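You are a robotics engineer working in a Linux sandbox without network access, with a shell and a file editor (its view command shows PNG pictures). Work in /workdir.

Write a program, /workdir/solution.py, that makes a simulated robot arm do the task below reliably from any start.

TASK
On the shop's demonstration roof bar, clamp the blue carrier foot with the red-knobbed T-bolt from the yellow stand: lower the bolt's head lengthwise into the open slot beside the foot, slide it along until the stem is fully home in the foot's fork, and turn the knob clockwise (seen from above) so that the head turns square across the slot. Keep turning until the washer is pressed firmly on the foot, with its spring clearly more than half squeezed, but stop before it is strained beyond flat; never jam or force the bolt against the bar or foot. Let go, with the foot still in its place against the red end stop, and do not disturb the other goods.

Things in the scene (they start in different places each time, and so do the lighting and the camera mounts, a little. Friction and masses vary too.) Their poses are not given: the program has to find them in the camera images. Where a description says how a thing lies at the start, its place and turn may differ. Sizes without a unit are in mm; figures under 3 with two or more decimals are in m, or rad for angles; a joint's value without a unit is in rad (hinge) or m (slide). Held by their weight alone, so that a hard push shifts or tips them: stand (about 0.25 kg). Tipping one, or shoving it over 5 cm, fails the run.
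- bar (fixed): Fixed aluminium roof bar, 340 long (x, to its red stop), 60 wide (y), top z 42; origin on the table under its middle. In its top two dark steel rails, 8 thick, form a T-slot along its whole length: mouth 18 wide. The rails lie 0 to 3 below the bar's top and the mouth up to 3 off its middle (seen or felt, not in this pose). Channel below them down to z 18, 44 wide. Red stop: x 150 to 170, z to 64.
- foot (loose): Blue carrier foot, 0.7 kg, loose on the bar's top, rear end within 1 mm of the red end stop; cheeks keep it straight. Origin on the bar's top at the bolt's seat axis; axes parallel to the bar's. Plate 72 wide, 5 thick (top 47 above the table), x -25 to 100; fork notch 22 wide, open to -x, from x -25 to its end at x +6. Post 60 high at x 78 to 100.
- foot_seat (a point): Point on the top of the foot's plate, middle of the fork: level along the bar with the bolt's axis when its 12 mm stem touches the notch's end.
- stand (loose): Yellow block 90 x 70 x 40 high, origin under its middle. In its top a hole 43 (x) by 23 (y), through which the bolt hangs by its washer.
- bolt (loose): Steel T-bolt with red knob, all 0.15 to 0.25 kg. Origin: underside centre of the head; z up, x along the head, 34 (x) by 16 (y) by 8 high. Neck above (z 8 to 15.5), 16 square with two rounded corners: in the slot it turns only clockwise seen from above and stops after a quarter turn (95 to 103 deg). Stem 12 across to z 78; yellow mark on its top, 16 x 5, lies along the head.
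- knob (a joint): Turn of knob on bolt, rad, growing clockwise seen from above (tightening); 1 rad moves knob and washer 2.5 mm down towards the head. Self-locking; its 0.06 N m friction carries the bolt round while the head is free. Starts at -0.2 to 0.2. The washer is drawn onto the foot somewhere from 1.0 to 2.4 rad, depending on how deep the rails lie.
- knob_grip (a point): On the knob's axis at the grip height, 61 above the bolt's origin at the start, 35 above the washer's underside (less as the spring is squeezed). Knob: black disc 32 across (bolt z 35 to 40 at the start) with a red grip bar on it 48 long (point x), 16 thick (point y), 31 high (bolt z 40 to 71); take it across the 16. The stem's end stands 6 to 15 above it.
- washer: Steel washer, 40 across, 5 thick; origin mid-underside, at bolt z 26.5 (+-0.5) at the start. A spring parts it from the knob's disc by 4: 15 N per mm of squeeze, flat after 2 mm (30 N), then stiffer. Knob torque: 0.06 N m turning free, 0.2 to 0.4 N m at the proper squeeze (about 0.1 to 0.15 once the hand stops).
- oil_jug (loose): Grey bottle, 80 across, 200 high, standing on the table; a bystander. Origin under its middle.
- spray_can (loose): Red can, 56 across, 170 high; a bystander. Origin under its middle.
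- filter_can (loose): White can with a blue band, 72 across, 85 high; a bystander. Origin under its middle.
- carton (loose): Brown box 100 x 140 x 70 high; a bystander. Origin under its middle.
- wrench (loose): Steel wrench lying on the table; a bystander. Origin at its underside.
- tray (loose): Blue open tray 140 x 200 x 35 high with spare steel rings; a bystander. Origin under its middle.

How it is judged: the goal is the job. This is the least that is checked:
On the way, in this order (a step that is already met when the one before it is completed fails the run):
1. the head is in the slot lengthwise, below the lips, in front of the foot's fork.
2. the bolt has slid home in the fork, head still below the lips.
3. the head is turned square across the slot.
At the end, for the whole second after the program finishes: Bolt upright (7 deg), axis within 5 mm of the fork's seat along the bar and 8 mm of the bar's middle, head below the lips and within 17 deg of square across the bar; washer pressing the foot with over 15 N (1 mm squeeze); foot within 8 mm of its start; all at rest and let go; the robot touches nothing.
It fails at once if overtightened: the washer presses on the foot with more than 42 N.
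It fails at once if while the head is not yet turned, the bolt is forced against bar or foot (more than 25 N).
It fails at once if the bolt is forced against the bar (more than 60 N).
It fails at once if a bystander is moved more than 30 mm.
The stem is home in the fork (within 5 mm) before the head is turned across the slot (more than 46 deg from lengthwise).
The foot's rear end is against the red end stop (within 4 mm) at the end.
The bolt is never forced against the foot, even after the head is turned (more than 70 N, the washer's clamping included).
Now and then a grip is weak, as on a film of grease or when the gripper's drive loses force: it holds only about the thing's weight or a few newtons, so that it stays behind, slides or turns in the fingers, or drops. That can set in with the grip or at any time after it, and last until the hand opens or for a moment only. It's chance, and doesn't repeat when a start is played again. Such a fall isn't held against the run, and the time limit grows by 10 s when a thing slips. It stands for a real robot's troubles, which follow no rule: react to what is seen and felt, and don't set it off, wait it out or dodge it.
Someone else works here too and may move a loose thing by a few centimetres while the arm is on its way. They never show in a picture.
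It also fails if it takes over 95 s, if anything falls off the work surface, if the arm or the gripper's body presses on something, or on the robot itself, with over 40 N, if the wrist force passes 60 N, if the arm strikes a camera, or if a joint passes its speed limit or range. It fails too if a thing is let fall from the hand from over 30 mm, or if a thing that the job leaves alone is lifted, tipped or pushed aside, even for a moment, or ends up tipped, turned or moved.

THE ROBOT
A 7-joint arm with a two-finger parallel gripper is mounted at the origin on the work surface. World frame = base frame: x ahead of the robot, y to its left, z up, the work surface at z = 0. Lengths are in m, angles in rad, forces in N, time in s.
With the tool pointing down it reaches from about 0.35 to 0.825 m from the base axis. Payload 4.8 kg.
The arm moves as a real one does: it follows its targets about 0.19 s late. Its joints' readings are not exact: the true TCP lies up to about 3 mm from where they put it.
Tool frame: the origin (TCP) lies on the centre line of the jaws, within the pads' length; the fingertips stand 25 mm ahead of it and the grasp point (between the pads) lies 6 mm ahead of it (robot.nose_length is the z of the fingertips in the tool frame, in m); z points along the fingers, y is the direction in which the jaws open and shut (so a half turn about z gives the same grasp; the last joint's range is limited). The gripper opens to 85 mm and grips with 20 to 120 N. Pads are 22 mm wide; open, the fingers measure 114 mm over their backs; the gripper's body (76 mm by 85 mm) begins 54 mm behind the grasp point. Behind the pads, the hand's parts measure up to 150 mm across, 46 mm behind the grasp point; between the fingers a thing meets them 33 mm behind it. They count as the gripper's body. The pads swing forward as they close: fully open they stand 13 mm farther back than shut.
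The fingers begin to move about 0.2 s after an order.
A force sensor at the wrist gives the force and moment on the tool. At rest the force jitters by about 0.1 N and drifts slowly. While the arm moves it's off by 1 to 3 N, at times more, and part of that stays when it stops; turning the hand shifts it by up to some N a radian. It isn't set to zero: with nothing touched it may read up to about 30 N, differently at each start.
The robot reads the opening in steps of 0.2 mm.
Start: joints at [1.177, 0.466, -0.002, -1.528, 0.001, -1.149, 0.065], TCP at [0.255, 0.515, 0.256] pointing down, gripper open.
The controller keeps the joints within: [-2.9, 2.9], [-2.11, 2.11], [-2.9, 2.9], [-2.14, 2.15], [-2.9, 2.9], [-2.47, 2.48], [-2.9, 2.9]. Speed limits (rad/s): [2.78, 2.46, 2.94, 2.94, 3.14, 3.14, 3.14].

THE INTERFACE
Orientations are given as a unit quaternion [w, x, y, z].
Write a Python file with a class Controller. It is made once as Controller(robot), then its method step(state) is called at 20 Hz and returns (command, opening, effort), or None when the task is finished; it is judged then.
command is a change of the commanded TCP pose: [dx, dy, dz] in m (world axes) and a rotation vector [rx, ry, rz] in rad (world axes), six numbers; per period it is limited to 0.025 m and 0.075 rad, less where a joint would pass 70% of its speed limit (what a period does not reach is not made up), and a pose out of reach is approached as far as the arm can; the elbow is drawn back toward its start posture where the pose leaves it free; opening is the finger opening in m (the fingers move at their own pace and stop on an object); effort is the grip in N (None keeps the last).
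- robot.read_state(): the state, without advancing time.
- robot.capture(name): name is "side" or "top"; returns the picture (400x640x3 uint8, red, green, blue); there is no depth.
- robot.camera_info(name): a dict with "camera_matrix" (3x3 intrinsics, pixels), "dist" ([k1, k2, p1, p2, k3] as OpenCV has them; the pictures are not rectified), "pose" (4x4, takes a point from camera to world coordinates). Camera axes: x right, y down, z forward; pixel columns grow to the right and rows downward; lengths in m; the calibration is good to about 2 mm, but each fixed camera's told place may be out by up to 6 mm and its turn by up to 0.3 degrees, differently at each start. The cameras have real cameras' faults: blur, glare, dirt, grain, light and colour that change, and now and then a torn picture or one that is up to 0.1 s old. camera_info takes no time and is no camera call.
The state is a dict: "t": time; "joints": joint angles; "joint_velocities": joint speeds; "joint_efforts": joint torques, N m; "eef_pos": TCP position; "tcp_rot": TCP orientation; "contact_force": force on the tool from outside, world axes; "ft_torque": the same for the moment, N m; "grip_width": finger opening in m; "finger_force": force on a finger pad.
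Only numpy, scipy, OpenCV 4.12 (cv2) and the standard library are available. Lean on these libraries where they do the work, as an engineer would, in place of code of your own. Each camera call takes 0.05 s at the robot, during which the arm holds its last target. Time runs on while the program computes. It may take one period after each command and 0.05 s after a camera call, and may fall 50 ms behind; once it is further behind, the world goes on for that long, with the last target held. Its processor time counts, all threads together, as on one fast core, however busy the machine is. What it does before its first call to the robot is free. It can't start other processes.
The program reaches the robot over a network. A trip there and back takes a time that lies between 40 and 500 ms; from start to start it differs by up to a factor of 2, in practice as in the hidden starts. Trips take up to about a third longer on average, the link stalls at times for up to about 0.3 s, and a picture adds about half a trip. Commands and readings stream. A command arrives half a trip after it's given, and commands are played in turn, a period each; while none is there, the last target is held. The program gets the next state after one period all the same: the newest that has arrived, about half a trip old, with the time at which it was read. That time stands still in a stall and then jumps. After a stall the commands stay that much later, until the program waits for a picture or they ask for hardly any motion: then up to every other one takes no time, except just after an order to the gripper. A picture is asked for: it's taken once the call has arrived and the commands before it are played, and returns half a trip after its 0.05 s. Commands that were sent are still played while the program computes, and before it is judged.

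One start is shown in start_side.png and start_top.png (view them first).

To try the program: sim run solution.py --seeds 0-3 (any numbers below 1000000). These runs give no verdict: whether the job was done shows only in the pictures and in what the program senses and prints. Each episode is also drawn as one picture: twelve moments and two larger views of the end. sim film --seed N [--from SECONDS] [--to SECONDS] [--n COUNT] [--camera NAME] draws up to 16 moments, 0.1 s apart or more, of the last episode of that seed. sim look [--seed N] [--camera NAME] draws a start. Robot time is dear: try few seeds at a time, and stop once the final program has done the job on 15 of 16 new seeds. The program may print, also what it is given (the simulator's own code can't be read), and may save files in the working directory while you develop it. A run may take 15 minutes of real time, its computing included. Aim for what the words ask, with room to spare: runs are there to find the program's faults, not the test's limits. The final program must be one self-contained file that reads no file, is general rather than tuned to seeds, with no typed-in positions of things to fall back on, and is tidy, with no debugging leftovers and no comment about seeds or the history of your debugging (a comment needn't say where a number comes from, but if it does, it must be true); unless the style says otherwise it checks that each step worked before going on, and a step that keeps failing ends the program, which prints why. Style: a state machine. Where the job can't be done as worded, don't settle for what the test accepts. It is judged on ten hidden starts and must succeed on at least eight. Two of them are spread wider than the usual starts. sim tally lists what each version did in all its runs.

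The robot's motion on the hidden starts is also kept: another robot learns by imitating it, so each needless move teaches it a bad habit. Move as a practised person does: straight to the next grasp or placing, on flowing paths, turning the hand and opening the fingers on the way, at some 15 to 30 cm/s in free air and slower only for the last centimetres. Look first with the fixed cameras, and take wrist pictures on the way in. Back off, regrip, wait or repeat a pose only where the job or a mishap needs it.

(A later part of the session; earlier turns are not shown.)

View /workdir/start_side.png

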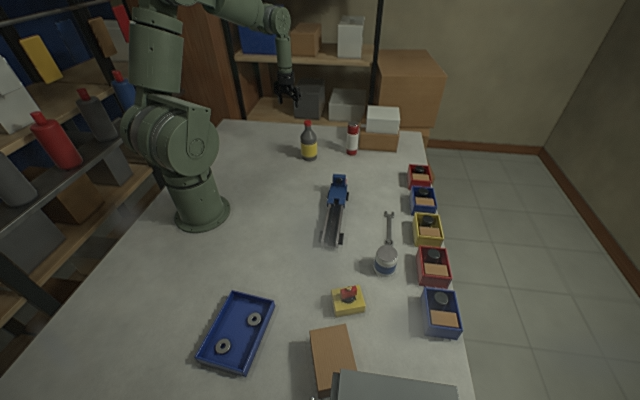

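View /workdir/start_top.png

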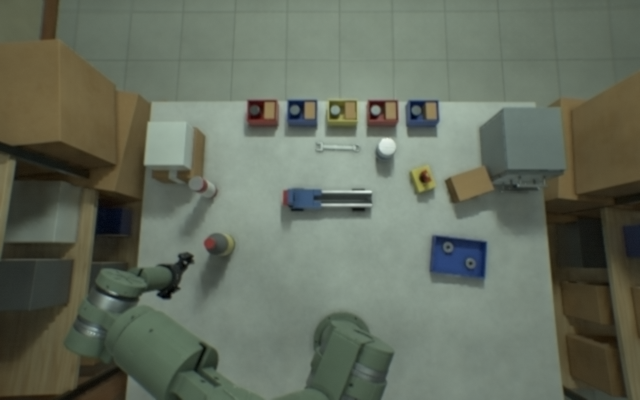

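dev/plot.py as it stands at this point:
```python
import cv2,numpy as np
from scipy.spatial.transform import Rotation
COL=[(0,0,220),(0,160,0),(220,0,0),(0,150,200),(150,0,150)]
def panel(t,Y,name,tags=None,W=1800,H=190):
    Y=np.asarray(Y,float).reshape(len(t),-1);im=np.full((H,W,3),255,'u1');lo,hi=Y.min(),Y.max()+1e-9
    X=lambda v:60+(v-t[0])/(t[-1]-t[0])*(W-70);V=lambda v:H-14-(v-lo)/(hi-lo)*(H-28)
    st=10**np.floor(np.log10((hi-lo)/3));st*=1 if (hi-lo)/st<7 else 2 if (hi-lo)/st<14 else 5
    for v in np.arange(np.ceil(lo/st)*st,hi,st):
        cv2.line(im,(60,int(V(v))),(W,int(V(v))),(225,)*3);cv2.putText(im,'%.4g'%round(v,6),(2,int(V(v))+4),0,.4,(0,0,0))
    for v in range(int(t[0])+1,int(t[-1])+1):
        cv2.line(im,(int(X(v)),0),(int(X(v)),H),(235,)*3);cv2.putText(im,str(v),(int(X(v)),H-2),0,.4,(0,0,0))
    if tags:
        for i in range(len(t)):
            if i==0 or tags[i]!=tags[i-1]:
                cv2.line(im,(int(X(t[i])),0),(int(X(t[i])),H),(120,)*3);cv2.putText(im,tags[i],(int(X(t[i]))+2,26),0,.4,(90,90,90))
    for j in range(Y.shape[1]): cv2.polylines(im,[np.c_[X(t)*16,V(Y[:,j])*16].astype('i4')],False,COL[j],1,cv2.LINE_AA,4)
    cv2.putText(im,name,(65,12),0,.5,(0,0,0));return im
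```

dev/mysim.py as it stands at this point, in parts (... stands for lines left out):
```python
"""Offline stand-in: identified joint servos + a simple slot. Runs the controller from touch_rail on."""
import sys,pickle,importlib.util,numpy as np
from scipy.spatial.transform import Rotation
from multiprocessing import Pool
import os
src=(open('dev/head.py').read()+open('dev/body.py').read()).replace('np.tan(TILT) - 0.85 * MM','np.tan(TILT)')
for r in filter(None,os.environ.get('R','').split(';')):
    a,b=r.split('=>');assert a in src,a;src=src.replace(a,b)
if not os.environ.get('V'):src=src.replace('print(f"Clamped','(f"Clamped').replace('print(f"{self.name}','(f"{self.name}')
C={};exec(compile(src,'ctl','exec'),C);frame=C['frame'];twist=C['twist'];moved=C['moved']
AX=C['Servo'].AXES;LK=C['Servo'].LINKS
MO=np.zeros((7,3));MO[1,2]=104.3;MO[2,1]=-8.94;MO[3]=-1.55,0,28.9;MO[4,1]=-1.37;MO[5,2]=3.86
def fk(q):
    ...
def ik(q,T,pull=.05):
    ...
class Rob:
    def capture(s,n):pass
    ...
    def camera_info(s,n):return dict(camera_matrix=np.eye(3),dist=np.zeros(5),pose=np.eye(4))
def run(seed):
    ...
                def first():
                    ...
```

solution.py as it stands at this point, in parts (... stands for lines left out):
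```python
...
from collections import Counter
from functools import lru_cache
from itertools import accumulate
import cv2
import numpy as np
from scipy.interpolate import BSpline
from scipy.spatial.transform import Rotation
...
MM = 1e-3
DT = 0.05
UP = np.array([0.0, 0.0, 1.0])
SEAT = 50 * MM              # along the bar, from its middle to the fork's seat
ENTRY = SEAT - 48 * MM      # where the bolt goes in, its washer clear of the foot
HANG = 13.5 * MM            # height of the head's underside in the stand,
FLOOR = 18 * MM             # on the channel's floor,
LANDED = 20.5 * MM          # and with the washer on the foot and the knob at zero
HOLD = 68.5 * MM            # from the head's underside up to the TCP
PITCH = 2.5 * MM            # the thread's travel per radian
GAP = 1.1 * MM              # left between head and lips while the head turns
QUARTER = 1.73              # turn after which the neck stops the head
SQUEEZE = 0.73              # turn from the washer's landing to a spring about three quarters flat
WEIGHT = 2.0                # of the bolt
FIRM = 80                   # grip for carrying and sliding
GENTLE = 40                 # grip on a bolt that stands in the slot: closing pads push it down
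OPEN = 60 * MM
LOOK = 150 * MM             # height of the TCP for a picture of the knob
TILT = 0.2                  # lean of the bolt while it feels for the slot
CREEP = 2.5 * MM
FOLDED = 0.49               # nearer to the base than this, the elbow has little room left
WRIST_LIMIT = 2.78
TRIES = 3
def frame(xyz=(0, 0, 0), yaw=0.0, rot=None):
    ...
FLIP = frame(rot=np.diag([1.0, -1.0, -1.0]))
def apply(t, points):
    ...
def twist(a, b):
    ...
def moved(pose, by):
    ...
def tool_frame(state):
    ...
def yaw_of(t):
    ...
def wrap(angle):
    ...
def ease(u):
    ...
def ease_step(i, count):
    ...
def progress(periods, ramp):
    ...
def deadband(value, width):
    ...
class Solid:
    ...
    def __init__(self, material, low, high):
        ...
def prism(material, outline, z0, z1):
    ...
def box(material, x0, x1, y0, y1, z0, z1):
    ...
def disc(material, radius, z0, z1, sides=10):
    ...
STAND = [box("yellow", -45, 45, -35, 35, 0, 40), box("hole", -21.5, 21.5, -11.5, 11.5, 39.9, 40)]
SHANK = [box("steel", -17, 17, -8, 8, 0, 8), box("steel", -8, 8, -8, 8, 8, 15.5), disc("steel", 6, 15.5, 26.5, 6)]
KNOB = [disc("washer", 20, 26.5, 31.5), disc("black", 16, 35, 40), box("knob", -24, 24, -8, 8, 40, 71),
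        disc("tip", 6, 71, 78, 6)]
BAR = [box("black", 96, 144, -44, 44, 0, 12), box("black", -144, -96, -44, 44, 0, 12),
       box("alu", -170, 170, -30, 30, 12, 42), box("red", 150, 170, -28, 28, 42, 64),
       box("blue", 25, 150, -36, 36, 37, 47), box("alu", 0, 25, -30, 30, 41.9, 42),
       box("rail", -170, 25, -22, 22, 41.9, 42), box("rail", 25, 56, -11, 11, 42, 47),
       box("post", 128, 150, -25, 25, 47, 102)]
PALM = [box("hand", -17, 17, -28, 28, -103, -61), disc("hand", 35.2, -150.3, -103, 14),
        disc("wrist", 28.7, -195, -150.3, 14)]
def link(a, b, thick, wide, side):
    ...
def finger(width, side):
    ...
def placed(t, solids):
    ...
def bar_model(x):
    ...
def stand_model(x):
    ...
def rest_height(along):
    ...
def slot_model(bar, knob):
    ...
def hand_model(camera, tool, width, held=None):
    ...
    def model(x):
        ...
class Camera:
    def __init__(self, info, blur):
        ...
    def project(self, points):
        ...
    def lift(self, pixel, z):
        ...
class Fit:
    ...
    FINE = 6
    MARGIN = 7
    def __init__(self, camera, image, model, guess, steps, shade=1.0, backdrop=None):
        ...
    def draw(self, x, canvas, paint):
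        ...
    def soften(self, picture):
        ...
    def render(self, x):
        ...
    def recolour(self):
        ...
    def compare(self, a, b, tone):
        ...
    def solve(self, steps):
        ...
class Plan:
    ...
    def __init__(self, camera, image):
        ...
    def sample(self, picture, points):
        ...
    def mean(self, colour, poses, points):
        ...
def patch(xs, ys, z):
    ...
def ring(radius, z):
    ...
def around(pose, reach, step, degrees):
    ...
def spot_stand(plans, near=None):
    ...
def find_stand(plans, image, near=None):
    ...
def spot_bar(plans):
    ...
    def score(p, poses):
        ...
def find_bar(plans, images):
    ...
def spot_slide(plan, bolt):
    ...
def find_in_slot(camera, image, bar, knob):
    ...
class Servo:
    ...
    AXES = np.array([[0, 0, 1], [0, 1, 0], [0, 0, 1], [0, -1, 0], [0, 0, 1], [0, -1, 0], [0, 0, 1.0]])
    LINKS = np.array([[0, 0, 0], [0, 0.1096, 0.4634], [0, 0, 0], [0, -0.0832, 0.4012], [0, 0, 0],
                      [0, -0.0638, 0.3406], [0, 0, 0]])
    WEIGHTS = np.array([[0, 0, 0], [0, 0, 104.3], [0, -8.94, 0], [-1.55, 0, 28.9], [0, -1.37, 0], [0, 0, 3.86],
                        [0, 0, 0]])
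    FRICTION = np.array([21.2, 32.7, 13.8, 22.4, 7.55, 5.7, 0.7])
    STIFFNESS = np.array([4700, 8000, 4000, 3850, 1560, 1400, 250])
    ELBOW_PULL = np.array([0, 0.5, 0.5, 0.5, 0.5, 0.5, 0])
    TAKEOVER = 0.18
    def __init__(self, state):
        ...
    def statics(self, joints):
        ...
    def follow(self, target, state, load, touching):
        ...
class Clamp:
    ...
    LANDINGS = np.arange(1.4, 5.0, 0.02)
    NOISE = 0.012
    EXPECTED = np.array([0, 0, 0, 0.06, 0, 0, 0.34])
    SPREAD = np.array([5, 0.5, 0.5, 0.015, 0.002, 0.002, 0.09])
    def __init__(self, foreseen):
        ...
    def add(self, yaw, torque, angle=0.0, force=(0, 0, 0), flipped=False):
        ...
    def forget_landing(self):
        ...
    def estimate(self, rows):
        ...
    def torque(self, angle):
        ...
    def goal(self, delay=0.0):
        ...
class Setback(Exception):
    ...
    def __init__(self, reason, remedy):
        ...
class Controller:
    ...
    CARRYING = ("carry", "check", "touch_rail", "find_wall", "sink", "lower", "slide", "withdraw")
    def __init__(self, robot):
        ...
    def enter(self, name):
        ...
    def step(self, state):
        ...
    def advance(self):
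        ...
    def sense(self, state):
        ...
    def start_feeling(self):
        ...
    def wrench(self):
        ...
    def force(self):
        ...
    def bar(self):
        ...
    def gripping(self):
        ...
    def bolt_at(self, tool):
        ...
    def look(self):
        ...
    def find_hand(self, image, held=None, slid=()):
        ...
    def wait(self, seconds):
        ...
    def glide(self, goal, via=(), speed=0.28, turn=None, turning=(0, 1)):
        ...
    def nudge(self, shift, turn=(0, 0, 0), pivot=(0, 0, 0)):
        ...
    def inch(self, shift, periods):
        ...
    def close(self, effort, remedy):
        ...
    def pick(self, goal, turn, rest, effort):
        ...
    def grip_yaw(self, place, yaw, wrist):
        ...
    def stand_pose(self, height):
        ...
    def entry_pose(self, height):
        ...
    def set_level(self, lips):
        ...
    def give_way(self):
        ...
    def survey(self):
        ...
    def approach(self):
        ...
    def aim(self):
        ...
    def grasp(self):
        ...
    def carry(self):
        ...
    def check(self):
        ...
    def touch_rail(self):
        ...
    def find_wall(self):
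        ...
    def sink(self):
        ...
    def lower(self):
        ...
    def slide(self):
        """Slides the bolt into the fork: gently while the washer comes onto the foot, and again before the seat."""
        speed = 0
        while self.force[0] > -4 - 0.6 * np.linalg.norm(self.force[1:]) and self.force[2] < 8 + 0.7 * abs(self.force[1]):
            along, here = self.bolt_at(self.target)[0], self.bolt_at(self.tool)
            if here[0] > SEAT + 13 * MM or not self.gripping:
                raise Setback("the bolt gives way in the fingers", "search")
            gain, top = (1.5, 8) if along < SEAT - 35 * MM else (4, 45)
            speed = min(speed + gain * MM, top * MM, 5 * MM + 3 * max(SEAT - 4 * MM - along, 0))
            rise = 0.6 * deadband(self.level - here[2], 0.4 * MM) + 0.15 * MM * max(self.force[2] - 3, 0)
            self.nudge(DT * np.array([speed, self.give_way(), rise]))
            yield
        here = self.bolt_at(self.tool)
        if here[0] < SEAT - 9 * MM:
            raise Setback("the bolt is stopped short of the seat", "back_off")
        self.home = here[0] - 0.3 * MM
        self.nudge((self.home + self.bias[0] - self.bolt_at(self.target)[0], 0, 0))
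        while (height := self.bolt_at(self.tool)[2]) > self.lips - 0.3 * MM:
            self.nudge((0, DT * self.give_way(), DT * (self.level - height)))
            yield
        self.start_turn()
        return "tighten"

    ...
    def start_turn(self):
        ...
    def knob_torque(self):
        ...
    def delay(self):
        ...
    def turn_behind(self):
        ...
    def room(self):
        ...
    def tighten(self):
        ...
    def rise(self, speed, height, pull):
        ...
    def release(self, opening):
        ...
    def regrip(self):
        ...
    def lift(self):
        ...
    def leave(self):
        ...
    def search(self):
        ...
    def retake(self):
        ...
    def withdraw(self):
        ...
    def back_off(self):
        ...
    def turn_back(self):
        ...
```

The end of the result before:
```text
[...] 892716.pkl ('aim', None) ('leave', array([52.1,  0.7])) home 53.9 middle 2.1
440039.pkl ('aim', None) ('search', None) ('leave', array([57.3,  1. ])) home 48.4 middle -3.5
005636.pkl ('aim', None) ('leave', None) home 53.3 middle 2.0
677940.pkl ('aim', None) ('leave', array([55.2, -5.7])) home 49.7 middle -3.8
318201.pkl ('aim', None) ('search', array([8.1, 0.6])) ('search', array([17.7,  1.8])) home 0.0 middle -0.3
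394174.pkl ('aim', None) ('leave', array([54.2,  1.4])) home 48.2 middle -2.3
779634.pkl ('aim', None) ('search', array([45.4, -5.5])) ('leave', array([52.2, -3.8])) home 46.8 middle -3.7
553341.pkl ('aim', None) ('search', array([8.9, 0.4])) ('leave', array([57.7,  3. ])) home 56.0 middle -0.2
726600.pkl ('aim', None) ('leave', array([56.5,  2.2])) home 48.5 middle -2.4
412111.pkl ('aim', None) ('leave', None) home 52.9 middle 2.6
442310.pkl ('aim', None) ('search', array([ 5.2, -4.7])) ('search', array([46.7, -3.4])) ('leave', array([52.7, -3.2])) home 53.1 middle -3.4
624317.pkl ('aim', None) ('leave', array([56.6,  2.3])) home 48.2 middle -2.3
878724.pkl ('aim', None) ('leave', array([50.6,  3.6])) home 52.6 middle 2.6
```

```bash
cd /workdir; export OMP_NUM_THREADS=1; cat > dev/pl5.py <<'E'
import sys,pickle,glob;sys.path.insert(0,'dev')
from plot import *
R=[]
for fn in sorted(glob.glob('dev/d/r*.pkl'))[-int(sys.argv[1]):]:
    d=pickle.load(open(fn,'rb'));A=d['log'];i=[k for k,l in enumerate(A) if l['tag']=='find_wall'][0];j=[k for k,l in enumerate(A) if l['tag']=='slide'][0]
    L=A[i-6:j+8];g=lambda k:np.array([l[k] for l in L]);f=g('f');R.append((np.abs(f).sum(1).max(),np.linalg.norm(f,axis=1).max(),fn,L))
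print(np.round(sorted(r[0] for r in R)),np.round(sorted(r[1] for r in R)));out=[]
for _,_,fn,L in sorted(R,key=lambda r:-r[0])[:6]:
    g=lambda k:np.array([l[k] for l in L]);t=g('t');tags=list(g('tag'))
    out.append(np.vstack([panel(t,g('f'),fn[-10:],tags,W=900,H=190),panel(t,np.c_[g('b')[:,1],g('bc')[:,1]]*1e3,'y',tags,W=900,H=120),panel(t,np.c_[g('b')[:,2],g('bc')[:,2]].clip(.032,1)*1e3,'z',tags,W=900,H=130)]))
cv2.imwrite('/tmp/z.png',np.vstack([np.hstack(out[i:i+2]) for i in range(0,len(out),2)]))
E
python3 dev/pl5.py 20
```

View /tmp/z.png

```text
[13. 13. 13. 16. 18. 18. 18. 18. 19. 19. 20. 21. 21. 21. 21. 21. 21. 23.
 27. 27.] [10. 10. 10. 12. 12. 12. 12. 12. 13. 13. 14. 14. 14. 14. 14. 15. 15. 16.
 18. 18.]
```

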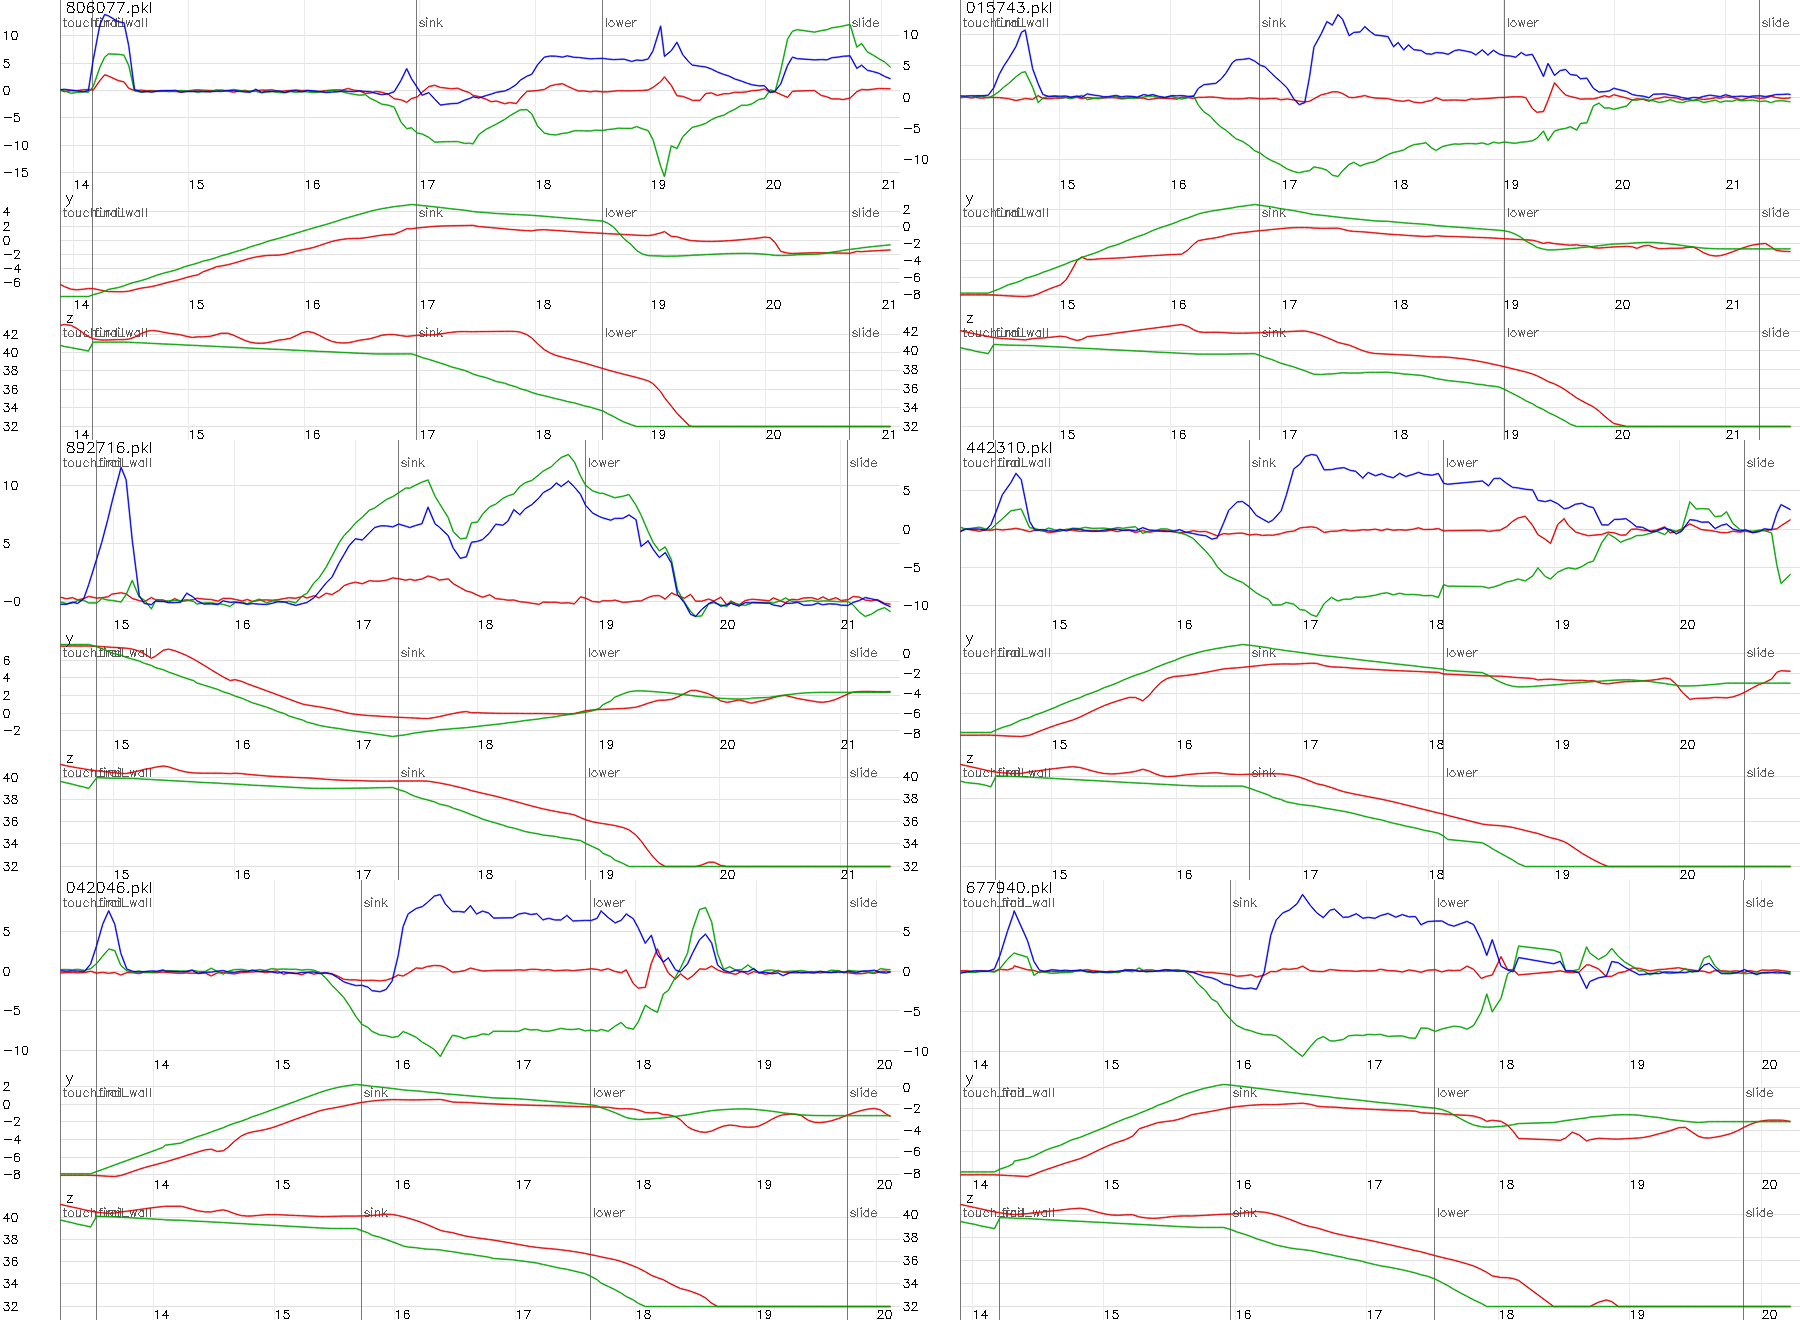

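```bash
cd /workdir; export OMP_NUM_THREADS=1; sed -i 's/mu=U(.3,.6)/mu=U(.4,.7)/' dev/mysim.py; for r in '' '0) < 6:=>0) < 4:' '0) < 6:=>0) < 4:;(side + 4 * self.sign)=>(side + 3 * self.sign)' '0) < 6:=>0) < 3:;(side + 4 * self.sign)=>(side + 3 * self.sign)' '0) < 6:=>0) < 4:;0.2 * MM * (side + 4=>0.3 * MM * (side + 4' '0) < 6:=>0) < 3:;0.2 * MM * (side + 4=>0.3 * MM * (side + 4'; do R="$r" python3 dev/mysim.py 0-127 tighten q; done 2>&1 | cut -c1-250
```

```text
 
  sb 0 gap [0. 0. 0.] peak [12.3 14.9 18.6] z [-0.9  0.6] [-0.   0.6] p2 [0. 0. 0.] fw 0 sq [-6.18 -3.89 -2.05] x 0.8 t 14.2 {'find_wall': 8, 'lower': 17, 'sink': 13, 'slide': 1}
0) < 6:=>0) < 4: 
  sb 1 gap [0. 0. 0.] peak [12.3 14.8 17.9] z [-1.1  0.5] [0.4 1.2] p2 [0. 0. 0.] fw 0 sq [-6.18 -3.89 -2.05] x -30.1 t 14.1 {'lower': 21, 'sink': 8, 'find_wall': 9, 'back_off': 1}
0) < 6:=>0) < 4:;(side + 4 * self.sign)=>(side + 3 * self.sign) 
  sb 0 gap [0. 0. 0.] peak [12.1 14.7 17.7] z [-0.9  0.5] [-0.1  2.2] p2 [0. 0. 0.] fw 0 sq [-6.18 -3.89 -2.05] x 0.8 t 14.1 {'lower': 21, 'sink': 7, 'find_wall': 10, 'slide': 1}
0) < 6:=>0) < 3:;(side + 4 * self.sign)=>(side + 3 * self.sign) 
  sb 1 gap [0. 0. 0.] peak [11.8 14.8 17.8] z [-0.9  0.6] [-0.1  1.4] p2 [0. 0. 0.] fw 0 sq [-6.18 -3.89 -2.05] x -35.6 t 14.1 {'lower': 22, 'sink': 6, 'find_wall': 9, 'back_off': 1, 'slide': 1}
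0) < 6:=>0) < 4:;0.2 * MM * (side + 4=>0.3 * MM * (side + 4 
  sb 1 gap [0. 0. 0.] peak [12.2 14.8 17.6] z [-0.9  0.5] [0.2 2.2] p2 [0. 0. 0.] fw 0 sq [-6.18 -3.89 -2.05] x -46.8 t 14.1 {'lower': 22, 'sink': 5, 'find_wall': 9, 'back_off': 1, 'slide': 2}
0) < 6:=>0) < 3:;0.2 * MM * (side + 4=>0.3 * MM * (side + 4 
  sb 3 gap [0. 0. 0.] peak [12.1 14.9 20.1] z [-1.5  0.5] [-0.   1.7] p2 [0. 0. 0.] fw 0 sq [-6.18 -3.89 -2.05] x -43.1 t 14.1 {'lower': 23, 'sink': 6, 'find_wall': 7, 'back_off': 1, 'slide': 2}
```

```bash
cd /workdir; export OMP_NUM_THREADS=1; python3 - <<'E'
s=open('dev/body.py').read()
def rep(a,b):
    global s
    assert a in s,a
    s=s.replace(a,b)
rep("0) < 6:","0) < 4.5:");rep("(side + 4 * self.sign)","(side + 3.5 * self.sign)")
rep("gain, top = (1.5, 8) if along","""wary = np.interp(self.level - here[2], [0.5 * MM, 1.3 * MM], [8, 2])
            gain, top = (1.5, wary) if along""")
open('dev/body.py','w').write(s)
E
python3 dev/mysim.py 0-127 none q; sh dev/mk; sed -n '/motion and touch/,$p' solution.py | sed -n '/^class Clamp/,$p'; awk 'length>120{print FILENAME": "FNR}' solution.py; python3 -m pyflakes solution.py
```

```text
None 
  sb 0 gap [0.7 1.1 1.6] peak [12.1 14.8 18.1] z [-0.3  0.6] [0.2 1.8] p2 [22. 30. 41.] fw 29 sq [1.5  1.76 1.95] x -2.4 t 21.1 {'lower': 19, 'sink': 10, 'find_wall': 10}
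class Clamp:
    """Tells from the knob's torque at which angle of the hand the washer lands on the foot.

    The torque is fitted as the sensor's drift with the hand's yaw, a step where the head stops, the side force
    on a knob held off centre, and a ramp from the landing on; every landing angle is weighed by how well it fits.
    """
    LANDINGS = np.arange(1.4, 5.0, 0.02)
    NOISE = 0.012
    EXPECTED = np.array([0, 0, 0, 0.06, 0, 0, 0.34])
    SPREAD = np.array([5, 0.5, 0.5, 0.015, 0.002, 0.002, 0.09])

    def __init__(self, foreseen):
        self.foreseen = self.landing = foreseen
        self.slope, self.seen = self.EXPECTED[-1], False
        self.rows = []

    def add(self, yaw, torque, angle=0.0, force=(0, 0, 0), flipped=False):
        """Takes one reading in the tool's axes: of the turning hand, or without an angle of the open one."""
        if abs(angle - QUARTER + 0.08) < 0.3:
            return
        stopped = angle > QUARTER
        self.rows.append([angle, torque - PITCH * force[2] * stopped, 1, np.cos(yaw), np.sin(yaw), stopped,
                          force[1] * (not flipped), force[1] * flipped])
        if stopped:
            self.estimate(np.array(self.rows, float))

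    def forget_landing(self):
        self.rows = [row for row in self.rows if row[0] < self.landing - 0.1]
        self.landing, self.seen = self.foreseen, False

    def estimate(self, rows):
        angle, torque, terms = rows[:, 0], rows[:, 1], rows[:, 2:]
        ramps = (angle - self.LANDINGS[:, None]).clip(0)
        terms = np.dstack([np.broadcast_to(terms, (len(ramps), *terms.shape)), ramps]) / self.NOISE
        misfit = torque / self.NOISE - terms @ self.EXPECTED
        pull = (terms * misfit[..., None]).sum(1)
        normal = terms.transpose(0, 2, 1) @ terms + np.diag(self.SPREAD ** -2)
        correction = np.linalg.solve(normal, pull[..., None])[..., 0]
        cost = (misfit ** 2).sum(1) - (pull * correction).sum(1)
        cost += 8 * np.log1p(((self.LANDINGS - self.foreseen) / 0.3) ** 2 / 8)
        weight = np.exp((cost.min() - cost) / 2)
        self.landing = np.average(self.LANDINGS, weights=weight)
        self.slope = max(self.EXPECTED[-1] + np.average(correction[:, -1], weights=weight), 0.05)
        self.seen = cost[self.LANDINGS >= angle[-1]].min(initial=np.inf) - cost.min() > 25

    def torque(self, angle):
        return 0.06 + self.slope * (angle - self.landing)

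    def goal(self, delay=0.0):
        """Angle at which the spring is properly squeezed, which takes at least 0.2 N m."""
        return self.landing + max(SQUEEZE + delay, 0.14 / self.slope * self.seen)


# ---------------------------------------------------------------- the job

class Setback(Exception):
    """A step did not work; `remedy` is the state that puts it right, or None if there is none."""

    def __init__(self, reason, remedy):
        super().__init__(reason)
        self.remedy = remedy


class Controller:
    """State machine. A state is a generator that sets the target once a period and returns the next state.

    survey > approach > aim > grasp > carry > check > touch_rail > find_wall > sink > lower > slide > tighten > leave,
    with regrip (and lift) where the wrist runs out of turn or the knob slips. After other setbacks: search, retake,
    withdraw, back_off and turn_back.
    """
    CARRYING = ("carry", "check", "touch_rail", "find_wall", "sink", "lower", "slide", "withdraw")

    def __init__(self, robot):
        self.robot = robot
        self.side = Camera(robot.camera_info("side"), 0.5)
        self.top = Camera(robot.camera_info("top"), 1.1)
        self.state = self.servo = None
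        self.track, self.wrenches = [], []
        self.setbacks = Counter()
        self.opening, self.effort = 85 * MM, FIRM
        self.shift = np.zeros(3)    # where the side camera last saw the hand, less where the arm reported it
        self.knob_shift = self.shift    # the same as seen at the stand, used for every grip on the knob
        self.bias = np.zeros(3)     # the target less the reported place, at rest, in the bar's axes
        self.aside = 0.0            # where across the bar the head's low edge is set down
        self.middle = None          # the mouth's middle across the bar, once it has been felt
        self.play = 3.5 * MM        # the bolt's room in height, from washer on the foot to head under the lips
        self.feeling = False        # the force sensor is zeroed and the bolt may be in contact
        self.locked = False         # the hand holds a bolt that is wedged in the slot
        self.enter("survey")

    def enter(self, name):
        self.name, self.periods = name, 0
        self.action = getattr(self, name)()

    def step(self, state):
        if self.feeling and state["t"] <= self.state["t"]:
            return np.zeros(6), self.opening, self.effort
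        self.sense(state)
        if self.servo is None:
            self.servo, self.target, self.zero = Servo(state), self.tool, self.wrenches[-1]
        self.touching = self.locked or self.feeling and np.linalg.norm(self.wrench[:3]) > 1.2
        if not self.advance():
            return None
        force, moment = self.wrench[:3], self.wrench[3:]
        load = np.r_[force, moment - np.cross(0.15 * self.tool[:3, 2], force)]
        return self.servo.follow(self.target, self.state, load, self.touching), self.opening, self.effort

    def advance(self):
        """Runs the machine for one period; False once it has ended."""
        while True:
            try:
                self.periods += 1
                if self.name in self.CARRYING and self.state["grip_width"] < 13 * MM:
                    raise Setback("the knob has slipped out of the fingers", "search")
                if self.periods * DT > 25:
                    raise Setback("it does not come to an end", None)
                next(self.action)
                return True
            except StopIteration as done:
                following = done.value
            except Setback as setback:
                self.setbacks[str(setback)] += 1
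                following = setback.remedy if self.setbacks[str(setback)] <= TRIES else None
                print(f"{self.name}: {setback}; " + (f"going on with {following}" if following else "giving up"))
            if following is None:
                return False
            self.enter(following)

    # Senses

    def sense(self, state):
        self.state, self.tool = state, tool_frame(state)
        self.track = self.track[-2:] + [self.tool[:3, 3]]
        self.wrenches = self.wrenches[-5:] + [np.r_[state["contact_force"], state["ft_torque"]]]

    def start_feeling(self):
        self.zero, self.feeling = np.mean(self.wrenches, 0), True

    @property
    def wrench(self):
        return self.wrenches[-1] - self.zero

    @property
    def force(self):
        """Contact force in the bar's axes."""
        return self.wrench[:3] @ self.bar[:3, :3]

    @property
    def bar(self):
        """The bar's pose in the arm's own readings."""
        return frame(-self.shift) @ self.bar_seen

    @property
    def gripping(self):
        return 13 * MM < self.state["grip_width"] < 17.5 * MM and self.state["finger_force"] > GENTLE / 2

    def bolt_at(self, tool):
        """Place of the head's underside, in the bar's frame, for a pose of the tool."""
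        return (np.linalg.inv(self.bar) @ tool @ self.held)[:3, 3]

    def look(self):
        """Lets the arm come to rest and returns a picture from the side camera."""
        for i in range(20):
            if i > 5 and np.linalg.norm(self.tool[:3, 3] - self.track[0]) < 0.8 * MM:
                break
            yield
        image = self.robot.capture("side")
        self.sense(self.robot.read_state())
        return image

    def find_hand(self, image, held=None, slid=()):
        model = hand_model(self.side, self.tool, self.state["grip_width"], held)
        guess = [*self.shift[:2], *slid]
        return Fit(self.side, image, model, guess, [MM] * len(guess), backdrop=self.backdrop)

    # Moves

    def wait(self, seconds):
        for _ in range(round(seconds / DT)):
            yield

    def glide(self, goal, via=(), speed=0.28, turn=None, turning=(0, 1)):
        """Smooth move along a spline; the hand turns, by `turn` about the vertical, over the share `turning` of it."""
        self.feeling = False
        start = self.target
        points = np.array([start[:3, 3], *via, goal[:3, 3]])
        degree = min(3, len(points) - 1)
        knots = np.r_[[0] * degree, np.linspace(0, 1, len(points) - degree + 1), [1] * degree]
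        path = BSpline(knots, points, degree)(np.linspace(0, 1, 200))
        arc = np.r_[0, np.cumsum(np.linalg.norm(np.diff(path, axis=0), axis=1) + 1e-9)]
        spin = wrap(yaw_of(goal) - yaw_of(start)) if turn is None else turn
        lean = Rotation.from_matrix((start.T @ frame(yaw=-spin) @ goal)[:3, :3]).as_rotvec()
        ramp = min(0.7, np.sqrt(arc[-1] / 0.3) + 0.1)
        seconds = max(arc[-1] / speed + ramp, 2 * ramp, (np.hypot(spin, np.linalg.norm(lean)) / 1.4 + 0.5) / np.ptp(turning))
        periods = int(np.ceil(seconds / DT))
        first, last = (round(periods * share) for share in turning)
        shares = np.r_[np.zeros(first), progress(last - first, max(0.5, ramp)), np.ones(periods - last)]
        for s, share in zip(arc[-1] * progress(periods, ramp), shares):
            rot = (frame(yaw=spin * share) @ start)[:3, :3] @ Rotation.from_rotvec(lean * share).as_matrix()
            self.target = frame([np.interp(s, arc, axis) for axis in path.T], rot=rot)
            yield

    def nudge(self, shift, turn=(0, 0, 0), pivot=(0, 0, 0)):
        """Moves the target by a shift and a turn, both in the bar's axes, about a point of the bolt."""
        centre = apply(self.target @ self.held, pivot)
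        axes = self.bar[:3, :3]
        rot = Rotation.from_rotvec(axes @ turn).as_matrix()
        self.target = frame(centre - rot @ centre + axes @ shift, rot=rot) @ self.target

    def inch(self, shift, periods):
        for i in range(periods):
            self.nudge(np.multiply(shift, ease_step(i, periods)))
            yield

    def close(self, effort, remedy):
        self.opening, self.effort = 0.0, effort
        for _ in range(40):
            yield from self.wait(DT)
            if self.gripping and self.state["finger_force"] > 0.8 * effort:
                return
        raise Setback("the fingers have no firm hold on the knob", remedy)

    def pick(self, goal, turn, rest, effort):
        """Comes down on the knob of a bolt whose head rests at a known height, and grips it."""
        above = goal[:3, 3] + 0.75 * (self.target[2, 3] - goal[2, 3]) * UP
        yield from self.glide(goal, [above], 0.12, turn, (0, 0.7))
        yield from self.wait(0.1)
        yield from self.close(effort, "search")
        along = (goal[:3, 3] - self.tool[:3, 3]) @ self.tool[:3, 0]
        self.held = frame((along, 0, self.tool[2, 3] - rest)) @ FLIP @ frame(yaw=self.knob)

    def grip_yaw(self, place, yaw, wrist):
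        """Of the yaws half a turn apart, the one that brings the last joint nearest to `wrist`, and the turn to it."""
        here, now = self.tool[:3, 3], yaw_of(self.tool)
        joint = self.state["joints"][6] + wrap(np.arctan2(place[1], place[0]) - np.arctan2(here[1], here[0]))
        turn = yaw - now + np.pi * np.round((joint - wrist - yaw + now) / np.pi)
        return now + turn, turn - wrap(yaw_of(self.target) - now)

    def stand_pose(self, height):
        """Tool pose over the knob in the stand, and the turn to it; it leaves the wrist wound back at the bar."""
        place = apply(frame((*self.stand[:2], 0), self.stand[2]), (*self.stand[3:5], height)) - self.knob_shift
        yaw, turn = self.grip_yaw(place, self.stand[2] - self.knob, -0.7)
        return frame(place, yaw) @ FLIP, turn

    def entry_pose(self, height):
        """Tool pose that holds the head's low edge over the slot, the bolt leaning across it."""
        lean = frame(rot=Rotation.from_rotvec([-self.sign * TILT, 0, 0]).as_matrix())
        edge = self.bar @ frame((ENTRY, self.sign * self.aside, height)) @ lean
        return edge @ frame((0, -self.sign * 8 * MM, 0)) @ np.linalg.inv(self.held)

    def set_level(self, lips):
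        """Chooses the height to slide at, given the height at which the head would meet the lips."""
        self.lips, self.level = lips, lips - np.clip(self.play / 2, GAP, 2.2 * MM)

    def give_way(self):
        """Speed across the bar that takes the neck off a wall it rubs."""
        push = self.force[1]
        return 0.15 * MM * deadband(push, 1) + 1.0 * MM * np.sign(deadband(push, 1.5))

    # States: fetching the bolt

    def survey(self):
        images = [self.robot.capture("side"), self.robot.capture("top")]
        plans = [Plan(self.side, images[0]), Plan(self.top, images[1])]
        stand, self.bar_seen = find_stand(plans, images[0]), find_bar(plans, images)
        yield
        if stand is None or self.bar_seen is None:
            raise Setback(f"the {'bolt in its stand' if stand is None else 'bar'} is not seen", "survey")
        self.backdrop, self.stand, self.knob = images[0], stand, -stand[5]

        # The bolt will lean towards the arm's base, unless that would fold the elbow to its limit.
        outward = np.sign(self.bar_seen[:3, 1] @ self.bar_seen[:3, 3])
        self.sign = outward if np.linalg.norm(self.bar_seen[:2, 3]) < FOLDED else -outward
        return "approach"

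    def approach(self):
        """Flies to just short of the knob, on the side where the hand does not hide it from the camera."""
        goal, turn = self.stand_pose(LOOK)
        away = (goal[:3, 3] - self.side.pose[:3, 3]) * (1, 1, 0)
        goal = frame(30 * MM * away / np.linalg.norm(away)) @ goal
        start, way = self.target[:3, 3], (goal[:3, 3] - self.target[:3, 3]) * (1, 1, 0)
        self.opening = OPEN
        halfway = start + 0.45 * way
        halfway[:2] *= max(1, FOLDED / np.linalg.norm(halfway[:2]))
        yield from self.glide(goal, [halfway, start + 0.92 * way], turn=turn, turning=(0, 0.9))
        return "aim"

    def aim(self):
        """Sees hand and knob in one picture, which cancels the errors of camera and arm and shows a moved stand."""
        image = yield from self.look()
        hand, stand = self.find_hand(image), find_stand([Plan(self.side, image)], image, self.stand)
        if stand is None or np.linalg.norm(hand.x) > 25 * MM:
            raise Setback("hand and knob are not both seen", "aim")
        self.shift = self.knob_shift = np.r_[hand.x, 0]
        self.stand = stand
        self.knob = np.clip((self.knob - stand[5]) / 2, -0.2, 0.2)
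        return "grasp"

    def grasp(self):
        yield from self.pick(*self.stand_pose(HANG + HOLD), HANG, FIRM)
< truncated lines 303-315 >
        if np.linalg.norm(hand.x[:2] - self.shift[:2]) > 18 * MM:
            raise Setback("the hand is not seen where it should be", "check")
        self.shift = np.r_[hand.x[:2], 0]
        self.doubt = 0.0
        if hand.x[2] > 4.5 * MM:
            print(f"check: the bolt has slid {hand.x[2] / MM:.0f} mm in the fingers")
            self.held, self.doubt = frame((0, 0, hand.x[2])) @ self.held, 4 * MM
        return "touch_rail"

    # States: into the slot and the fork

    def touch_rail(self):
        """Dips the head's low edge into the mouth until its underside meets the nearer rail."""
        start, periods = self.target, 20
        way = twist(start, self.entry_pose(42.5 * MM + self.doubt))
        for i in range(1, periods + 1):
            share = ease(i / periods)
            self.target = frame(-CREEP * DT * (i - periods * share) * UP) @ moved(start, way * share)
            yield
        self.start_feeling()
        leads = []
        while self.force[2] < 1.5 or not leads:
            if self.bolt_at(self.tool)[2] < 36 * MM - self.doubt:
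                raise Setback("no rail is felt", "withdraw")
            self.nudge((0, 0, -CREEP * DT))
            leads.append(self.bolt_at(self.target) - self.bolt_at(self.tool))
            yield
        if len(leads) > 15:
            self.bias = np.mean(leads[-10:], 0) + 0.33 * CREEP * UP
        self.touch = self.bolt_at(self.tool)
        self.nudge(0.4 * CREEP * UP)
        return "find_wall"

    def find_wall(self):
        """Draws the head across the mouth until its low edge presses on the other rail."""
        while (push := -self.sign * self.force[1]) - 0.5 * max(self.force[2], 0) < 4.5:
            if abs(self.bolt_at(self.tool)[1] - self.touch[1]) > 18 * MM:
                raise Setback("the slot's wall is not felt", "withdraw")
            speed = np.clip(5 - 0.7 * push, 2, 5) * MM
            rise = 0.06 * MM * max(self.force[2] - 3, 0) - 0.6 * np.tan(TILT) * speed * (push < 2)
            self.nudge(DT * np.array([0, self.sign * speed, rise]))
            yield
        return "sink"

    def sink(self):
        """Lets the head down along that wall until its other edge is inside the mouth too."""
        depth = self.bolt_at(self.tool)[2] - 3.5 * MM
        while self.bolt_at(self.tool)[2] > depth:
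            if self.periods * DT > 5:
                raise Setback("the head does not go in", "withdraw")
            _, side, up = self.force
            speed = 4 * MM * np.clip(1 - (up - 0.6 * abs(side) - 1) / 3, -0.3, 1)
            across = 0.2 * MM * (side + 3.5 * self.sign) - self.sign * np.tan(TILT) * speed
            self.nudge(DT * np.array([0, across, -speed]))
            yield
        self.middle = self.bolt_at(self.tool)[1] + self.force[1] / 8000 - self.sign * 0.5 * MM

        rail = self.touch[2] + (self.sign * (self.touch[1] - self.middle) + 9 * MM) * np.tan(TILT) - 0.85 * MM
        lips = rail - 16 * MM
        self.play = 2 * MM if self.doubt else np.clip(lips - LANDED - PITCH * self.knob, 2 * MM, 6 * MM)
        self.set_level(lips)
        return "lower"

    def lower(self):
        """Stands the bolt up and lowers it until the head is below the lips."""
        periods, speed, i = 30, 4 * MM, 0
        back = self.middle + self.bias[1] - self.bolt_at(self.target)[1]
        while (left := self.bolt_at(self.target)[2] - self.bias[2] - self.level) > 0.05 * MM or i < periods + 10:
            if self.force[2] - 0.6 * abs(self.force[1]) > 12:
                raise Setback("the head is caught on a rail", "withdraw")
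            speed = min(speed + MM, (6 if i < periods else 15) * MM, 2 * MM + 3 * left, max(left, 0) / DT)
            across = back * ease_step(i, 10) - self.sign * 0.8 * MM * ease_step(i - 24, 16)
            across += DT * (self.give_way() if i >= periods else 0.15 * MM * deadband(self.force[1], 1))
            self.nudge((0, across, -speed * DT), (self.sign * TILT * ease_step(i, periods), 0, 0), 7 * MM * UP)
            i += 1
            yield
        return "slide"

    def slide(self):
        """Slides the bolt into the fork: gently while the washer comes onto the foot, and again before the seat."""
        speed = 0
        while self.force[0] > -4 - 0.6 * np.linalg.norm(self.force[1:]) and self.force[2] < 8 + 0.7 * abs(self.force[1]):
            along, here = self.bolt_at(self.target)[0], self.bolt_at(self.tool)
            if here[0] > SEAT + 13 * MM or not self.gripping:
                raise Setback("the bolt gives way in the fingers", "search")
            wary = np.interp(self.level - here[2], [0.5 * MM, 1.3 * MM], [8, 2])
            gain, top = (1.5, wary) if along < SEAT - 35 * MM else (4, 45)
            speed = min(speed + gain * MM, top * MM, 5 * MM + 3 * max(SEAT - 4 * MM - along, 0))
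            rise = 0.6 * deadband(self.level - here[2], 0.4 * MM) + 0.15 * MM * max(self.force[2] - 3, 0)
            self.nudge(DT * np.array([speed, self.give_way(), rise]))
            yield
        here = self.bolt_at(self.tool)
        if here[0] < SEAT - 9 * MM:
            raise Setback("the bolt is stopped short of the seat", "back_off")
        self.home = here[0] - 0.3 * MM
        self.nudge((self.home + self.bias[0] - self.bolt_at(self.target)[0], 0, 0))
        while (height := self.bolt_at(self.tool)[2]) > self.lips - 0.3 * MM:
            self.nudge((0, DT * self.give_way(), DT * (self.level - height)))
            yield
        self.start_turn()
        return "tighten"

    # States: clamping

    def start_turn(self):
        self.clamp = Clamp(QUARTER + self.play / PITCH)
        self.turned, self.flipped, self.lifted = 0.0, False, False
        self.felt = []

    def knob_torque(self):
        return -self.wrench[3:] @ self.tool[:3, 2]

    def delay(self):
        """Turn that is still needed to draw the head up to the lips when the washer lands.

        The hand's height tells it, unless the knob has slid in the fingers; then the hand has felt no pull, or the
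        landing comes too early for the depth at which the rails were felt.
        """
        if self.lifted or not self.clamp.seen:
            return 0.0
        angle, height, pull = np.transpose(self.felt)
        pull = pull - np.interp(QUARTER - 0.2, angle, pull)
        if pull[angle > QUARTER].max() < 5.5 or self.clamp.landing < self.clamp.foreseen - 0.45:
            return np.inf
        head = height - pull / 70e3 + PITCH * (angle - QUARTER).clip(0)
        return max(self.lips - np.interp(self.clamp.landing, angle, head) - 0.2 * MM, 0) / PITCH

    def turn_behind(self):
        """How far the hand lags the turn it was told to make."""
        return wrap(yaw_of(self.tool) - yaw_of(self.target))

    def room(self):
        return WRIST_LIMIT - self.state["joints"][6] - self.turn_behind()

    def tighten(self):
        """Turns the knob until the spring is squeezed."""
        self.feeling = True
        speed, due = 0.0, self.turned + 0.1
        while True:
            if not self.gripping:
                raise Setback("the grip on the knob gives way", "regrip")
            angle, here, pull = self.turned - self.turn_behind(), self.bolt_at(self.tool), -self.force[2]
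            side = np.cross(self.wrench[3:] @ self.bar[:3, :3], -UP)[:2] / 0.215
            if 0.2 < angle < 1.3 and pull > 6 + 0.5 * np.linalg.norm(side):
                raise Setback("the head does not turn under the lips", "turn_back")
            if angle > due:
                due = angle + 0.015
                self.clamp.add(yaw_of(self.tool), self.knob_torque(), angle, self.wrench[:3] @ self.tool[:3, :3], self.flipped)
                self.felt.append((angle, here[2], pull))
            if angle > self.clamp.LANDINGS[-1] and not self.clamp.seen:
                raise Setback("the washer does not come down on the foot", None)
            if self.delay() > 0.3:
                self.clamp.forget_landing()
                raise Setback("the washer has landed before the head is up at the lips", "regrip")

            left, room = self.clamp.goal(self.delay()) - self.turned, self.room()
            brake = max(min(left if self.clamp.seen else max(left, 0.01), room), 0)
            speed = min(speed + DT, 0.75, np.sqrt(8 * brake), brake / DT)
            shift = 0.25 * MM * deadband(side + (3, 0), 1.5) + (0.8 * max(self.home - MM - here[0], 0), 0)
            self.nudge(DT * np.r_[shift, self.rise(speed, here[2], pull)], (0, 0, -speed * DT))
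            self.turned += speed * DT
            self.locked = self.lifted or self.turned > QUARTER + 0.1
            self.touching = self.locked or np.linalg.norm(self.force) > 1.2 + angle

            # The fingers answer later than the arm, so they are told to open as the turn runs out.
            if brake < 0.04 and self.clamp.seen and left < 0.12:
                return "leave"
            if room < 0.04:
                return "regrip"
            yield

    def rise(self, speed, height, pull):
        """Upward speed of the turning hand.

        While the head turns it is kept just under the lips. Once stopped, its neck wedges in the mouth: the hand then
        holds its height until the thread has drawn the head up against that friction, and goes down with the knob.
        """
        if not self.locked:
            wanted = np.interp(self.turned, [0.4, 0.9], [self.level, self.lips - GAP])
            return 1.3 * (wanted - height) - 0.15 * MM * deadband(pull, 3)
        drawn = 1 if self.lifted else np.clip(((self.turned - QUARTER) * PITCH - GAP - 0.5 * MM) / MM, 0, 1)
        wanted = 16 if self.turned < min(self.clamp.landing, QUARTER + 1.5) else 4
        return -PITCH * speed * max(drawn + np.clip((pull - wanted) / 15, -0.3, 0.5), 0)

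    def release(self, opening):
        self.opening = opening
        for _ in range(30):
            yield from self.wait(DT)
            if self.state["grip_width"] > 20 * MM and self.state["finger_force"] < 1:
                self.feeling = self.locked = False
                return
        raise Setback("the fingers do not open", None)

    def regrip(self):
        """Takes the knob afresh, half a turn back if the wrist is running out of turn."""
        rewind = self.room() < np.clip(self.clamp.goal() - self.turned, 0.3, 1.0)
        yield from self.release(70 * MM if rewind else 30 * MM)
        if rewind:
            self.held, self.flipped = frame(yaw=np.pi) @ self.held, not self.flipped
        for _ in self.glide(self.target @ frame(yaw=np.pi), turn=np.pi) if rewind else self.wait(0.4):
            self.clamp.add(yaw_of(self.tool), self.knob_torque())
            yield
        yield from self.close(GENTLE, "regrip")
        return "tighten" if self.clamp.seen else "lift"

    def lift(self):
        """A bolt that was let go unclamped has sunk onto its washer: lifts it back to the lips, or nearly if the
        head has yet to turn."""
        self.feeling = True
        start = self.bolt_at(self.tool)[2]
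        if self.turned < 1.5:
            self.set_level(start + self.play)
            yield from self.inch((self.level - start) * UP, 12)
            yield from self.wait(0.4)
            return "tighten"
        while max(wrench[2] for wrench in self.wrenches[-4:]) - self.zero[2] > -8:
            if self.bolt_at(self.tool)[2] > start + self.play + 4 * MM:
                raise Setback("the head is not felt against the lips", "regrip")
            self.nudge(1.5 * MM * DT * UP)
            yield
        self.lifted = self.locked = True
        return "tighten"

    def leave(self):
        yield from self.release(40 * MM)
        yield from self.glide(frame(70 * MM * UP) @ self.target)
        print(f"Clamped {(self.home - SEAT) / MM:+.1f} mm from where the seat was seen. The washer landed after "
              f"{self.clamp.landing:.2f} rad (foreseen {self.clamp.foreseen:.2f}); the turn ended after "
              f"{self.turned:.2f} rad at {self.clamp.torque(self.turned):.2f} N m.")
        return None

    # States: after a setback

    def search(self):
        """Lets go, rises clear and looks for the bolt in the slot and in the stand."""
        yield from self.release(OPEN)
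        place = np.r_[self.target[:2, 3], max(self.target[2, 3], LOOK + 10 * MM)]
        yield from self.glide(frame(place, yaw_of(self.target)) @ FLIP, turning=(0.3, 1))
        image = yield from self.look()
        found = find_in_slot(self.side, image, self.bar_seen, self.knob)
        if found is not None:
            along, across, _ = apply(np.linalg.inv(self.bar), found - self.knob_shift)
            self.found = along, across if self.middle is None else self.middle
            return "retake"
        plan = Plan(self.side, image)
        stand = find_stand([plan], image, self.stand)
        if stand is None or plan.mean("red", stand[None, :3], patch((-14, 0, 14), (0,), 72))[0] < 0.2:
            raise Setback("the bolt stands neither in the slot nor in the stand", "search")
        self.stand = stand
        return "grasp" if np.linalg.norm(place[:2] - stand[:2]) < 0.1 else "approach"

    def retake(self):
        """Grips the bolt where it stands in the slot and lifts it until its washer clears the foot."""
        rest = rest_height(self.found[0])
        rest += PITCH * self.knob * (rest - FLOOR) / (LANDED - FLOOR)
        place = apply(self.bar, (*self.found, rest + HOLD))
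        yaw, turn = self.grip_yaw(place, yaw_of(self.bar) - self.knob, -1.3)
        self.zero = self.wrenches[-1] - np.r_[WEIGHT * UP, 0, 0, 0]
        yield from self.pick(frame(place, yaw) @ FLIP, turn, rest, GENTLE)
        self.set_level(LANDED + PITCH * self.knob + self.play)
        self.feeling = True
        yield from self.inch((0, 0, self.level + self.bias[2] - self.bolt_at(self.target)[2]), 12)
        self.effort = FIRM
        yield from self.wait(0.6)
        return "slide"

    def withdraw(self):
        """Lifts the head out, to try again a little nearer to the first rail."""
        self.aside = -6 * MM if self.aside == 0 else 0.0
        yield from self.glide(self.entry_pose(66 * MM), [self.target[:3, 3] + 25 * MM * UP], 0.06, turning=(0.5, 1))
        return "check"

    def back_off(self):
        """The bolt hangs too low or askew to go on: takes it off what it has met, so that it can be gripped anew."""
        self.nudge((self.bolt_at(self.tool)[0] - 4 * MM - self.bolt_at(self.target)[0], 0, 0))
        yield from self.wait(0.3)
        return "search"

    def turn_back(self):
        """The head is too high to turn: undoes the turn and goes a little lower."""
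        for i in range(20):
            self.nudge((0, 0, 0), (0, 0, self.turned * ease_step(i, 20)))
            yield
        yield from self.inch((0, 0, -1.2 * MM), 10)
        self.level -= 1.2 * MM
        self.lips -= 1.2 * MM
        self.start_turn()
        return "tighten"
solution.py: 403
solution.py: 719
solution.py: 920
solution.py: 986
```

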